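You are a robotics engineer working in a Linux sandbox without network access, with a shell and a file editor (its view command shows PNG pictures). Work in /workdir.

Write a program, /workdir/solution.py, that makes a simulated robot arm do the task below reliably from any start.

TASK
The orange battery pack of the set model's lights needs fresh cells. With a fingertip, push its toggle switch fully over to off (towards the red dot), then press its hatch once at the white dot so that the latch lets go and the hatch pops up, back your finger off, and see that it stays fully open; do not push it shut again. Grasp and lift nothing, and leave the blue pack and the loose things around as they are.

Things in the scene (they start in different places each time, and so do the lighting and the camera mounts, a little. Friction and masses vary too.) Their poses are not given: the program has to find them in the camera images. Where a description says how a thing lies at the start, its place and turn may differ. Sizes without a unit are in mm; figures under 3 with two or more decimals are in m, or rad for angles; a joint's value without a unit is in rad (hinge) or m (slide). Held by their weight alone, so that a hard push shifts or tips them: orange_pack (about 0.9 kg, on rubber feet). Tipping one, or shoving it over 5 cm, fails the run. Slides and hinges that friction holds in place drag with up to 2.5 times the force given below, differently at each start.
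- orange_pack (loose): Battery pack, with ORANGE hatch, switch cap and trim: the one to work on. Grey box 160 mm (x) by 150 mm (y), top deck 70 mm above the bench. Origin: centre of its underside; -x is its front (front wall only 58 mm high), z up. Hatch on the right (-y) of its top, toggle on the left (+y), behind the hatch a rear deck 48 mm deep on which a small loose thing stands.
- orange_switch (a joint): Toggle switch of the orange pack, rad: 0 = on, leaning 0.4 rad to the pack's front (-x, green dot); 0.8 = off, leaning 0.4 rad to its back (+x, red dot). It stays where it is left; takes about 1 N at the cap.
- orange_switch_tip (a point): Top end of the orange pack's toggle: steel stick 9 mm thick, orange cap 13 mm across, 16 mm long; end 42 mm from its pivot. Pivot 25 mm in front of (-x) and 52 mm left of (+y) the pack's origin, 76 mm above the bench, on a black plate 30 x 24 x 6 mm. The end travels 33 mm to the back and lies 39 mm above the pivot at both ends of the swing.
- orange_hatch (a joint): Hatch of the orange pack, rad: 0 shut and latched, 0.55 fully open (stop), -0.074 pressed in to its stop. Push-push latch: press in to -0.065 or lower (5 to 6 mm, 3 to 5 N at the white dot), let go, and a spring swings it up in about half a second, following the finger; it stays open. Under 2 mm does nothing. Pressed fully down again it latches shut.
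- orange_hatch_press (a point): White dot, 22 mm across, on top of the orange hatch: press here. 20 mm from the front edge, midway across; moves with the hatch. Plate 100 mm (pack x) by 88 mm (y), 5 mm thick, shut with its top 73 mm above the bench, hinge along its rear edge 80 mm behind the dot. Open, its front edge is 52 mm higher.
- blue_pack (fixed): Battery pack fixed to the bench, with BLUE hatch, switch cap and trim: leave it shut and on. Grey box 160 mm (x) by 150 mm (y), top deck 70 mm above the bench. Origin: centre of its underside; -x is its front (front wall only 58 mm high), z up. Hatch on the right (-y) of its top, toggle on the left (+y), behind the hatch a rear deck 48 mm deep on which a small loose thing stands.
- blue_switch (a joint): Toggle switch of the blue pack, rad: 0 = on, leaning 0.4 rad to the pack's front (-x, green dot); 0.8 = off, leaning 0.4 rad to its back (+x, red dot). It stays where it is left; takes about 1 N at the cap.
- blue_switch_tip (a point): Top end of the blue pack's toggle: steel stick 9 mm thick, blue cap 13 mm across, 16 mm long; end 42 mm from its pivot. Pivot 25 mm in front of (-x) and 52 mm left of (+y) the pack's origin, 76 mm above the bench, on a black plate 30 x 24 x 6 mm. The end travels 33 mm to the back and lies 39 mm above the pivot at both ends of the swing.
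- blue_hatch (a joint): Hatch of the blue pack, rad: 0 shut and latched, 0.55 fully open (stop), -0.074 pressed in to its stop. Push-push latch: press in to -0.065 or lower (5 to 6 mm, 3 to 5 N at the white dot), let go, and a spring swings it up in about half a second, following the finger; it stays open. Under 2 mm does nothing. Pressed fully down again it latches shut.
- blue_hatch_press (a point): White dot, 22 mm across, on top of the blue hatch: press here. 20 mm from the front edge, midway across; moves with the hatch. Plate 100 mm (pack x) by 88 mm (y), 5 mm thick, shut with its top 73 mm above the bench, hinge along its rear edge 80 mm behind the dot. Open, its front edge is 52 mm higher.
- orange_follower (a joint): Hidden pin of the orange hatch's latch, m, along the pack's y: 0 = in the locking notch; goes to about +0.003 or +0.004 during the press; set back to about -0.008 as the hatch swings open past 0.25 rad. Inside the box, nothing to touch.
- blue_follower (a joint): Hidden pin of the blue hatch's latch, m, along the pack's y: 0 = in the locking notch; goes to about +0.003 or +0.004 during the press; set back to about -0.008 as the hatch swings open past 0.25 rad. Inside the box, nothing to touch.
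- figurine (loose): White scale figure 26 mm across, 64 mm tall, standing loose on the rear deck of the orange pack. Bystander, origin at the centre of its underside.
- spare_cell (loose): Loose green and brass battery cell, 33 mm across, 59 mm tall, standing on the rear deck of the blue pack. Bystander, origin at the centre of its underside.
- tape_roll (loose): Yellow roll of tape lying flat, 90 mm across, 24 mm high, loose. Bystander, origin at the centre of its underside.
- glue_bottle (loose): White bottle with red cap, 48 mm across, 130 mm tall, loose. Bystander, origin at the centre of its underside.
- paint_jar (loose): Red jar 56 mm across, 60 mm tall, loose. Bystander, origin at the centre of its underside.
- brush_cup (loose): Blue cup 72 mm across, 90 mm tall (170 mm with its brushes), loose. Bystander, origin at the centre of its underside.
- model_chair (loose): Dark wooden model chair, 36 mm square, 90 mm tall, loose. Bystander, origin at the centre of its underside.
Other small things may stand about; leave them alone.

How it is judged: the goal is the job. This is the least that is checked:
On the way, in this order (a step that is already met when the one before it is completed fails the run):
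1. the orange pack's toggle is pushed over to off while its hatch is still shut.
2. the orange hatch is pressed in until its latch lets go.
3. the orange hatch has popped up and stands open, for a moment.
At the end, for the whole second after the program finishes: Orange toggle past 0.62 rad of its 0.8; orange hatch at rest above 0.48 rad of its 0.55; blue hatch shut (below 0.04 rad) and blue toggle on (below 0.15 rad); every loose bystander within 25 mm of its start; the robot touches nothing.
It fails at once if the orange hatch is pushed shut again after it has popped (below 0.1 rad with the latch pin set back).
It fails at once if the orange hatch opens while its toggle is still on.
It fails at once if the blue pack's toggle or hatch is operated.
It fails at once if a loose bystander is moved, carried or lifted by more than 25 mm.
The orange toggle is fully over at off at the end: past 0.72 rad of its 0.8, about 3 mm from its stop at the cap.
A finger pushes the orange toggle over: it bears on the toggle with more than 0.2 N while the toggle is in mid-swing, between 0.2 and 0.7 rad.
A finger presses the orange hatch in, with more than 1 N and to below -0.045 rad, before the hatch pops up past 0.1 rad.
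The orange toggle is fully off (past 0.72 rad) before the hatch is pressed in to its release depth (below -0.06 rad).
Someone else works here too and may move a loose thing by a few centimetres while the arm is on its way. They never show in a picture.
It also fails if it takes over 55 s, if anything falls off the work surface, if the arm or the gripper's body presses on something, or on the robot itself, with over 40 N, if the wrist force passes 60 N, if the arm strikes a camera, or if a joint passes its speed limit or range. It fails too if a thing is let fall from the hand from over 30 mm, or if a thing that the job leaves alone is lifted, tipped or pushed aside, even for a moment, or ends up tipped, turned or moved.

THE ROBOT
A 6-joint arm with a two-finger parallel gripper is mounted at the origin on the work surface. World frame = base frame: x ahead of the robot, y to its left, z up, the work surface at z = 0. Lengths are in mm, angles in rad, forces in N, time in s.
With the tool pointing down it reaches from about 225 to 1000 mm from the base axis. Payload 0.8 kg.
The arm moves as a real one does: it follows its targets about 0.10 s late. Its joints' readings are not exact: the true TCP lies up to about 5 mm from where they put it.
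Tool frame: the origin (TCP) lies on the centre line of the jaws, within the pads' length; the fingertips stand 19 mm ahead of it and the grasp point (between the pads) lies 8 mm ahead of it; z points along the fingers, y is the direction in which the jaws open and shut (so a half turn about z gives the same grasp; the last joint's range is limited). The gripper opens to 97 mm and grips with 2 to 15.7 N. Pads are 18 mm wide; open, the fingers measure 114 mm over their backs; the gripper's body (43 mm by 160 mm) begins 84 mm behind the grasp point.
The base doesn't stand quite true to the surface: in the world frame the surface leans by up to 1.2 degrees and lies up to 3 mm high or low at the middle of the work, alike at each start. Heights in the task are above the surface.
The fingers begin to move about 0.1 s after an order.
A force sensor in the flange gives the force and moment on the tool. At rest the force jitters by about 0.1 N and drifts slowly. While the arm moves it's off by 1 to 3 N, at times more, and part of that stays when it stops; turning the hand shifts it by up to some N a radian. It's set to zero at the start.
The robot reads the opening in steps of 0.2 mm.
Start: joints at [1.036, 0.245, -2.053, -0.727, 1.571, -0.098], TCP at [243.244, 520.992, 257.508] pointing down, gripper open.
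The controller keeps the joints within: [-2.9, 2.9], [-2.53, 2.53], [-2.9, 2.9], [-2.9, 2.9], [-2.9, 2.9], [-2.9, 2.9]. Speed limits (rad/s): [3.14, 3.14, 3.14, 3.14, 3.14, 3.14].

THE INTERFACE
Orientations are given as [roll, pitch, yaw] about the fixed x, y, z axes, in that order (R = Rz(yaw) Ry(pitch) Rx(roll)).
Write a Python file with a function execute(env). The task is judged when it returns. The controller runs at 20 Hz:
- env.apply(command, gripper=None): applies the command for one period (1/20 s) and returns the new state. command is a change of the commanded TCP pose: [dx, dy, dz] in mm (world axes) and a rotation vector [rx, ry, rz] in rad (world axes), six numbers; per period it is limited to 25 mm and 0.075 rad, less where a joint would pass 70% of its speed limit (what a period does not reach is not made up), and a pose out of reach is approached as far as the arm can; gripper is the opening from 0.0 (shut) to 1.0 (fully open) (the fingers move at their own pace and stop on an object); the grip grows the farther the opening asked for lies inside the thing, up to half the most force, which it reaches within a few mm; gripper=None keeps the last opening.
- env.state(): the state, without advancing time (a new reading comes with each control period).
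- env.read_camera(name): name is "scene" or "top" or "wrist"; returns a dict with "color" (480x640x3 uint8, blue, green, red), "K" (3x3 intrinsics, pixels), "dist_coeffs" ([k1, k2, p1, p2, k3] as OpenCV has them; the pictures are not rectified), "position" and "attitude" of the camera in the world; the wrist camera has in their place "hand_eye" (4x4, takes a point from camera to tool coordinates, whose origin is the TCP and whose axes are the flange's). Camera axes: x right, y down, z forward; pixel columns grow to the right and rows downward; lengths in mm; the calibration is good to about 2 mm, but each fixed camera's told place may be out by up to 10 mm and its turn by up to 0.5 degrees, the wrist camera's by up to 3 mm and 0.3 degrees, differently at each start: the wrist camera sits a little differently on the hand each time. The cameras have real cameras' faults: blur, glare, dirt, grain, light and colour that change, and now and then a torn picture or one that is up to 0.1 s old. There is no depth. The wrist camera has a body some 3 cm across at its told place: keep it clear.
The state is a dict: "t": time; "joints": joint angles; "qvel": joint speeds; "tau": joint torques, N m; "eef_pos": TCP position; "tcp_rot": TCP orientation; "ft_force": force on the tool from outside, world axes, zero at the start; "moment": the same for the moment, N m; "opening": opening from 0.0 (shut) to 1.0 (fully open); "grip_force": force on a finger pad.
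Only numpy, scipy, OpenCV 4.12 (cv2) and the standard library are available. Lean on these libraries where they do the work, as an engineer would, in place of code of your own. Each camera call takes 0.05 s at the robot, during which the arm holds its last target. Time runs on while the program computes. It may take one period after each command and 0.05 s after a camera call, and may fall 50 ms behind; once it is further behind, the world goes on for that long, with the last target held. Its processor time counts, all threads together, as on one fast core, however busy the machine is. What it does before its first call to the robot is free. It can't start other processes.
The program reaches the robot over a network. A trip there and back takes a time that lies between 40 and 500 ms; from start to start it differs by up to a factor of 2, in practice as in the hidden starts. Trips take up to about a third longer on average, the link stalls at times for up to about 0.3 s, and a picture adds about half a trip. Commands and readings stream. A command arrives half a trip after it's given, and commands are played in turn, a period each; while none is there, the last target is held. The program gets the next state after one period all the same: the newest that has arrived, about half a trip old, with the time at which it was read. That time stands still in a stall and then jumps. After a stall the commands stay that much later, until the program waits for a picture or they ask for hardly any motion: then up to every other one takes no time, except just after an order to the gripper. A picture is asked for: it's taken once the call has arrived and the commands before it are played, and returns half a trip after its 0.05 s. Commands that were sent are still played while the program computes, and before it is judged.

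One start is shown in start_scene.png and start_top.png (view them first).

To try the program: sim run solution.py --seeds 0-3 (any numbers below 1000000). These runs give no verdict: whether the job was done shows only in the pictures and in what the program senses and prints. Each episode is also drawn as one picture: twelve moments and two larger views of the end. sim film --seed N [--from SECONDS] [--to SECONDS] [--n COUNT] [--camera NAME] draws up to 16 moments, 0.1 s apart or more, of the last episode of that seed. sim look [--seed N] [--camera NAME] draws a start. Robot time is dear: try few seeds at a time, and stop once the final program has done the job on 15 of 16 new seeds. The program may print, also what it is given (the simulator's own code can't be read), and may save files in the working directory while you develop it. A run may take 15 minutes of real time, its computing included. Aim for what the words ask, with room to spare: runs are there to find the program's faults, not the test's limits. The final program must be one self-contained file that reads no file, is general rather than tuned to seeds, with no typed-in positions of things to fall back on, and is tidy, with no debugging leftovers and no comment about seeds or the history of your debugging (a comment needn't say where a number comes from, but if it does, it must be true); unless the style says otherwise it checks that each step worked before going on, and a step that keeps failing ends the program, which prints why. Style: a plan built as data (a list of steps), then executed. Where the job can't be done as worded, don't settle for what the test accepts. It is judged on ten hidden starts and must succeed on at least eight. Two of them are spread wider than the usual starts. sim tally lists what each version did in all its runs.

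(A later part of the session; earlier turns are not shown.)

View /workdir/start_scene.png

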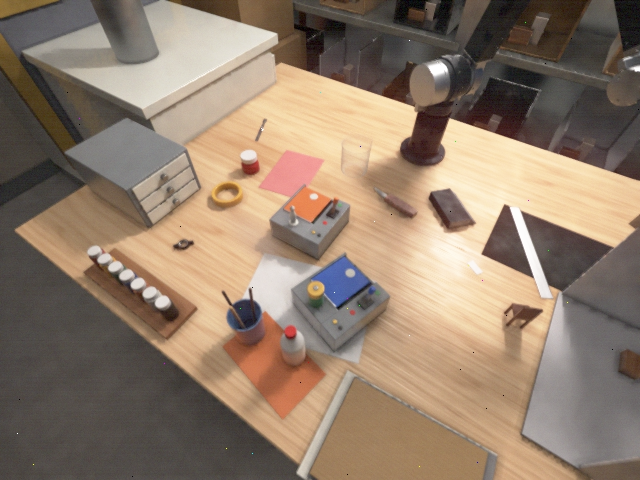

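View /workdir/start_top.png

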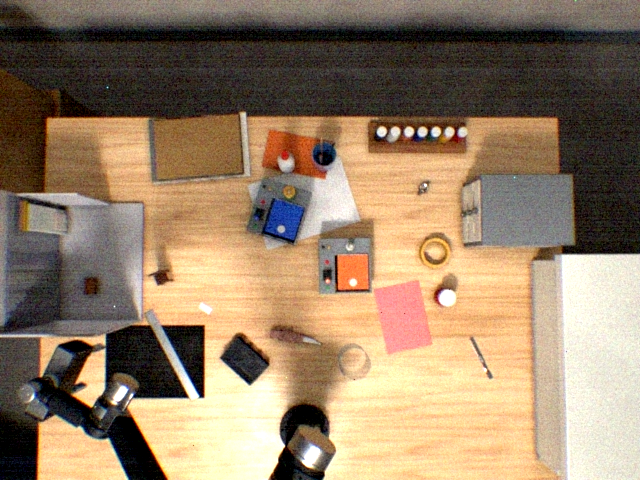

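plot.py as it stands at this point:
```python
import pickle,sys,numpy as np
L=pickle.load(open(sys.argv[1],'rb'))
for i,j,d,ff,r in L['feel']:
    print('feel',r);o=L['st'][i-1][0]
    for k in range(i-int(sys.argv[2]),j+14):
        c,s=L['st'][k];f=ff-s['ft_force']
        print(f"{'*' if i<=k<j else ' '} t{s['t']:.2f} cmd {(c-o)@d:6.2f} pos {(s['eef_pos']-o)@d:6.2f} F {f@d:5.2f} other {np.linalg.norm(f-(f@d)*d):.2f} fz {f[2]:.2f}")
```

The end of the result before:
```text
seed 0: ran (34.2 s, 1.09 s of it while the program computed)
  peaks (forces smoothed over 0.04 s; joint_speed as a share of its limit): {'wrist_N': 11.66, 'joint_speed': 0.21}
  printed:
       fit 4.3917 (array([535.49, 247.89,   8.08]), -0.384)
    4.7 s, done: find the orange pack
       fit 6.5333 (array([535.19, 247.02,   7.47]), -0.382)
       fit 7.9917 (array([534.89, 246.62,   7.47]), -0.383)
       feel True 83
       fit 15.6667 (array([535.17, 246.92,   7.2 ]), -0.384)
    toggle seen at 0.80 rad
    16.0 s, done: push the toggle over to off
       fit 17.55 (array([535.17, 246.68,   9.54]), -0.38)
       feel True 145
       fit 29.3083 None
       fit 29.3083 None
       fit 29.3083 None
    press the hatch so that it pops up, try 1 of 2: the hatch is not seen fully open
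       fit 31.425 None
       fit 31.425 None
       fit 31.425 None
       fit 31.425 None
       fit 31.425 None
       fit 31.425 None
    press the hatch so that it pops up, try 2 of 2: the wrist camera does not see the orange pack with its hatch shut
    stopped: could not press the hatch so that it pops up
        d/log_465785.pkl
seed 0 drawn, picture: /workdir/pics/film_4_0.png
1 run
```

```bash
cd /workdir; python3 plot.py d/log_465785.pkl 24 | awk 'NR%2==1 || /feel/'; cat > shots.py <<'E'
import pickle,sys,cv2,numpy as np
L=pickle.load(open(sys.argv[1],'rb'))
im=[s[1]['color'] for s in L['shots'] if s[0]=='wrist'][:9];im+=[im[0]*0]*(-len(im)%3)
cv2.imwrite('m.png',np.vstack([np.hstack(im[i:i+3]) for i in range(0,len(im),3)]))
E
python3 shots.py d/log_465785.pkl
```

View /workdir/m.png

View /workdir/pics/film_4_0.png

```text
feel True
  t8.73 cmd -25.10 pos -31.48 F -0.16 other 0.19 fz -0.17
  t8.83 cmd -21.11 pos -30.93 F  0.52 other 0.25 fz 0.25
  t8.93 cmd -16.61 pos -29.32 F  1.33 other 0.62 fz 0.13
  t9.02 cmd -12.02 pos -27.33 F  1.12 other 0.94 fz 0.36
  t9.12 cmd  -7.73 pos -21.83 F  0.43 other 0.54 fz -0.50
  t9.23 cmd  -4.13 pos -16.53 F  3.81 other 2.30 fz -2.12
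  t9.32 cmd  -1.53 pos -12.10 F  2.29 other 1.60 fz -1.60
  t9.41 cmd  -0.17 pos  -8.24 F  2.73 other 2.09 fz -1.88
  t9.53 cmd   0.00 pos  -3.54 F  1.17 other 0.78 fz -0.54
  t9.63 cmd   0.00 pos  -1.12 F  1.59 other 1.60 fz -1.40
  t9.72 cmd   0.00 pos   0.03 F  1.75 other 1.63 fz -0.88
  t9.83 cmd   0.00 pos   0.19 F  1.53 other 1.81 fz -1.22
* t9.93 cmd   0.33 pos   0.18 F  1.18 other 1.52 fz -1.06
* t10.03 cmd   0.67 pos   0.19 F  1.40 other 1.59 fz -1.08
* t10.12 cmd   1.00 pos   0.19 F  1.51 other 1.49 fz -1.05
* t10.21 cmd   1.04 pos   0.17 F  1.61 other 1.24 fz -0.50
* t10.33 cmd   1.10 pos   0.52 F  1.39 other 1.70 fz -0.83
* t10.41 cmd   1.43 pos   0.98 F  2.01 other 1.98 fz -1.53
* t10.53 cmd   1.76 pos   1.21 F  1.58 other 0.52 fz -0.36
* t10.63 cmd   2.04 pos   1.30 F  1.43 other 0.76 fz -0.58
* t10.72 cmd   2.27 pos   1.62 F  1.54 other 0.66 fz -0.51
* t10.82 cmd   2.54 pos   1.96 F  1.64 other 0.49 fz 0.18
* t10.92 cmd   2.88 pos   2.14 F  1.60 other 0.40 fz 0.40
* t11.03 cmd   3.10 pos   2.57 F  1.59 other 0.67 fz -0.42
* t11.13 cmd   3.43 pos   2.90 F  1.56 other 0.97 fz -0.08
* t11.23 cmd   3.76 pos   3.07 F  1.90 other 0.33 fz 0.07
* t11.32 cmd   3.98 pos   3.28 F  2.24 other 0.83 fz 0.24
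* t11.43 cmd   4.26 pos   3.62 F  1.98 other 0.45 fz 0.34
* t11.53 cmd   4.59 pos   3.91 F  1.95 other 0.64 fz 0.32
* t11.62 cmd   4.84 pos   4.17 F  2.05 other 0.48 fz 0.21
* t11.73 cmd   5.10 pos   4.45 F  1.32 other 0.31 fz 0.11
* t11.83 cmd   5.41 pos   4.77 F  1.66 other 0.54 fz 0.35
* t11.91 cmd   5.75 pos   5.05 F  1.26 other 0.32 fz 0.01
* t12.03 cmd   6.00 pos   5.38 F  1.15 other 0.79 fz 0.58
* t12.13 cmd   6.33 pos   5.70 F  1.42 other 0.66 fz 0.54
* t12.23 cmd   6.66 pos   5.98 F  1.47 other 0.34 fz 0.33
* t12.33 cmd   6.93 pos   6.24 F  1.67 other 0.14 fz 0.01
* t12.43 cmd   7.19 pos   6.53 F  2.04 other 0.31 fz 0.30
* t12.53 cmd   7.49 pos   6.80 F  1.66 other 0.46 fz 0.46
* t12.63 cmd   7.76 pos   7.09 F  1.81 other 0.04 fz 0.04
* t12.71 cmd   7.95 pos   7.30 F  1.46 other 0.35 fz 0.34
* t12.83 cmd   8.25 pos   7.65 F  1.44 other 0.26 fz 0.26
* t12.93 cmd   8.58 pos   7.91 F  1.57 other 0.50 fz 0.48
* t13.03 cmd   8.76 pos   8.09 F  1.26 other 0.45 fz 0.33
* t13.13 cmd   9.04 pos   8.38 F  1.54 other 0.33 fz 0.13
* t13.22 cmd   9.32 pos   8.65 F  1.46 other 0.84 fz 0.47
* t13.32 cmd   9.58 pos   8.86 F  1.60 other 1.18 fz 0.74
* t13.42 cmd   9.78 pos   9.03 F  2.38 other 0.75 fz 0.52
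* t13.53 cmd   9.90 pos   9.15 F  2.88 other 0.75 fz 0.12
* t13.62 cmd   9.99 pos   9.22 F  3.50 other 1.13 fz 0.07
* t13.73 cmd  10.07 pos   9.30 F  3.74 other 0.96 fz -0.23
* t13.82 cmd  10.16 pos   9.38 F  4.30 other 1.15 fz -0.24
* t13.93 cmd  10.21 pos   9.43 F  4.64 other 1.40 fz -0.54
  t14.03 cmd   9.65 pos   9.51 F  5.39 other 1.23 fz -0.37
  t14.11 cmd   5.25 pos   9.56 F  5.82 other 1.23 fz -0.57
  t14.21 cmd  -1.49 pos   9.73 F  4.87 other 1.09 fz -0.32
  t14.33 cmd  -7.41 pos   9.72 F  4.98 other 1.01 fz -0.15
  t14.42 cmd  -9.75 pos   8.74 F -0.37 other 0.48 fz -0.28
  t14.52 cmd  -9.75 pos   1.83 F  0.18 other 0.20 fz 0.03
  t14.62 cmd  -9.75 pos  -5.44 F  0.27 other 1.15 fz 0.75
feel True
  t18.37 cmd -29.47 pos -64.59 F  2.38 other 0.26 fz -2.38
  t18.49 cmd -19.96 pos -48.91 F  0.53 other 0.35 fz -0.53
  t18.58 cmd -14.69 pos -37.84 F -0.13 other 0.50 fz 0.13
  t18.69 cmd -13.31 pos -30.54 F  0.59 other 0.36 fz -0.59
  t18.79 cmd  -8.56 pos -21.24 F  1.01 other 0.80 fz -1.01
  t18.87 cmd  -2.64 pos -16.05 F -0.17 other 0.61 fz 0.17
  t18.99 cmd   0.00 pos -13.38 F  0.25 other 0.57 fz -0.25
  t19.08 cmd   0.00 pos -10.33 F  0.29 other 0.17 fz -0.29
  t19.18 cmd   0.00 pos  -4.28 F  0.72 other 0.83 fz -0.72
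  t19.27 cmd   0.00 pos  -0.70 F -0.19 other 0.12 fz 0.19
  t19.39 cmd   0.00 pos  -0.16 F  0.01 other 0.16 fz -0.01
  t19.49 cmd   0.00 pos  -0.17 F -0.03 other 0.29 fz 0.03
* t19.57 cmd   0.50 pos  -0.17 F -0.03 other 0.30 fz 0.03
* t19.69 cmd   1.00 pos  -0.18 F  0.07 other 0.27 fz -0.07
* t19.77 cmd   1.49 pos  -0.22 F  0.02 other 0.20 fz -0.02
* t19.89 cmd   1.53 pos  -0.48 F  0.22 other 0.09 fz -0.22
* t19.99 cmd   1.57 pos  -0.55 F  0.62 other 0.62 fz -0.62
* t20.07 cmd   1.61 pos   0.00 F  0.32 other 0.87 fz -0.32
* t20.18 cmd   1.88 pos   0.40 F  0.79 other 0.78 fz -0.79
* t20.29 cmd   2.17 pos   0.60 F  0.33 other 0.45 fz -0.33
* t20.38 cmd   2.33 pos   0.71 F  0.41 other 0.46 fz -0.41
* t20.49 cmd   2.50 pos   1.04 F  0.08 other 0.41 fz -0.08
* t20.59 cmd   2.87 pos   1.35 F  0.25 other 1.18 fz -0.25
* t20.69 cmd   3.11 pos   1.49 F  0.46 other 1.07 fz -0.46
* t20.79 cmd   3.23 pos   1.92 F  0.42 other 0.52 fz -0.42
* t20.88 cmd   3.73 pos   2.39 F  0.56 other 0.25 fz -0.56
* t20.99 cmd   4.15 pos   2.56 F  0.41 other 0.26 fz -0.41
* t21.09 cmd   4.31 pos   2.79 F  0.48 other 0.53 fz -0.48
* t21.19 cmd   4.67 pos   3.23 F  0.84 other 0.47 fz -0.84
* t21.29 cmd   5.06 pos   3.51 F  0.53 other 0.71 fz -0.53
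* t21.39 cmd   5.25 pos   3.68 F  1.02 other 0.37 fz -1.02
* t21.49 cmd   5.48 pos   4.00 F  0.49 other 0.71 fz -0.49
* t21.56 cmd   5.86 pos   4.24 F  0.26 other 0.71 fz -0.26
* t21.69 cmd   6.03 pos   4.49 F  0.39 other 0.65 fz -0.39
* t21.77 cmd   6.26 pos   4.66 F  0.45 other 1.24 fz -0.45
* t21.88 cmd   6.50 pos   4.99 F  0.87 other 0.62 fz -0.87
* t21.99 cmd   6.76 pos   5.20 F  0.62 other 0.59 fz -0.62
* t22.08 cmd   7.05 pos   5.61 F  0.82 other 0.55 fz -0.82
* t22.15 cmd   7.52 pos   5.87 F  0.22 other 0.52 fz -0.22
* t22.15 cmd   7.56 pos   5.87 F  0.22 other 0.52 fz -0.22
* t22.39 cmd   7.60 pos   6.42 F  0.34 other 0.52 fz -0.34
* t22.49 cmd   8.10 pos   6.43 F  0.33 other 0.67 fz -0.33
* t22.58 cmd   8.16 pos   6.63 F  0.43 other 0.57 fz -0.43
* t22.68 cmd   8.44 pos   6.89 F  0.16 other 0.35 fz -0.16
* t22.79 cmd   8.70 pos   7.22 F  0.14 other 0.72 fz -0.14
* t22.86 cmd   8.95 pos   7.43 F  0.30 other 1.04 fz -0.30
* t22.98 cmd   9.23 pos   7.70 F  0.53 other 0.74 fz -0.53
* t23.09 cmd   9.48 pos   7.98 F  0.63 other 0.48 fz -0.63
* t23.18 cmd   9.76 pos   8.18 F  0.41 other 0.19 fz -0.41
* t23.29 cmd   9.96 pos   8.45 F  0.56 other 0.57 fz -0.56
* t23.36 cmd  10.24 pos   8.61 F  0.55 other 0.46 fz -0.55
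* t23.46 cmd  10.41 pos   8.88 F  0.83 other 0.40 fz -0.83
* t23.58 cmd  10.67 pos   9.13 F  2.41 other 0.72 fz -2.41
* t23.69 cmd  10.82 pos   9.18 F  3.07 other 0.79 fz -3.07
* t23.78 cmd  10.90 pos   9.33 F  3.85 other 0.46 fz -3.85
* t23.89 cmd  11.07 pos   9.65 F  3.27 other 0.43 fz -3.27
* t23.98 cmd  11.43 pos   9.82 F  3.41 other 0.48 fz -3.41
* t24.06 cmd  11.56 pos   9.94 F  2.95 other 0.40 fz -2.95
* t24.06 cmd  11.63 pos   9.94 F  2.95 other 0.40 fz -2.95
* t24.06 cmd  11.67 pos   9.94 F  2.95 other 0.40 fz -2.95
* t24.39 cmd  11.94 pos  10.62 F  3.51 other 0.20 fz -3.51
* t24.45 cmd  12.29 pos  10.61 F  3.41 other 0.19 fz -3.41
* t24.57 cmd  12.33 pos  10.59 F  3.50 other 0.85 fz -3.50
* t24.69 cmd  12.41 pos  11.11 F  3.84 other 1.09 fz -3.84
* t24.77 cmd  12.91 pos  11.47 F  4.01 other 1.25 fz -4.01
* t24.88 cmd  13.19 pos  11.55 F  4.09 other 1.29 fz -4.09
* t24.97 cmd  13.25 pos  11.70 F  4.16 other 1.25 fz -4.16
* t25.09 cmd  13.62 pos  12.24 F  3.53 other 1.17 fz -3.53
* t25.18 cmd  14.00 pos  12.41 F  3.70 other 0.92 fz -3.70
* t25.29 cmd  14.13 pos  12.54 F  4.09 other 1.41 fz -4.09
* t25.38 cmd  14.39 pos  12.90 F  3.68 other 1.54 fz -3.68
* t25.49 cmd  14.78 pos  13.23 F  4.03 other 2.10 fz -4.03
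* t25.57 cmd  14.95 pos  13.36 F  4.19 other 1.62 fz -4.19
* t25.68 cmd  15.10 pos  13.64 F  4.35 other 1.72 fz -4.35
* t25.78 cmd  15.55 pos  14.00 F  4.68 other 2.11 fz -4.68
* t25.78 cmd  15.69 pos  14.00 F  4.68 other 2.11 fz -4.68
* t25.95 cmd  15.73 pos  14.30 F  4.78 other 1.93 fz -4.78
* t26.08 cmd  16.09 pos  14.48 F  4.81 other 2.00 fz -4.81
* t26.19 cmd  16.21 pos  14.69 F  4.45 other 1.55 fz -4.45
* t26.27 cmd  16.43 pos  14.86 F  5.14 other 1.16 fz -5.14
* t26.35 cmd  16.64 pos  14.99 F  7.02 other 1.00 fz -7.02
* t26.48 cmd  16.72 pos  15.07 F  8.26 other 1.20 fz -8.26
* t26.58 cmd  16.78 pos  15.14 F  9.38 other 1.99 fz -9.38
* t26.69 cmd  16.83 pos  15.17 F  9.97 other 2.07 fz -9.97
  t26.79 cmd  16.55 pos  15.20 F 10.01 other 2.34 fz -10.01
  t26.89 cmd  14.26 pos  15.22 F 10.58 other 2.41 fz -10.58
  t26.92 cmd  10.42 pos  15.21 F 10.55 other 2.40 fz -10.55
  t26.92 cmd   6.24 pos  15.21 F 10.55 other 2.40 fz -10.55
  t27.18 cmd   3.04 pos  15.28 F 11.65 other 1.06 fz -11.65
  t27.27 cmd   1.85 pos  15.33 F 12.34 other 1.85 fz -12.34
  t27.39 cmd   0.71 pos  14.54 F  2.27 other 2.97 fz -2.27
```

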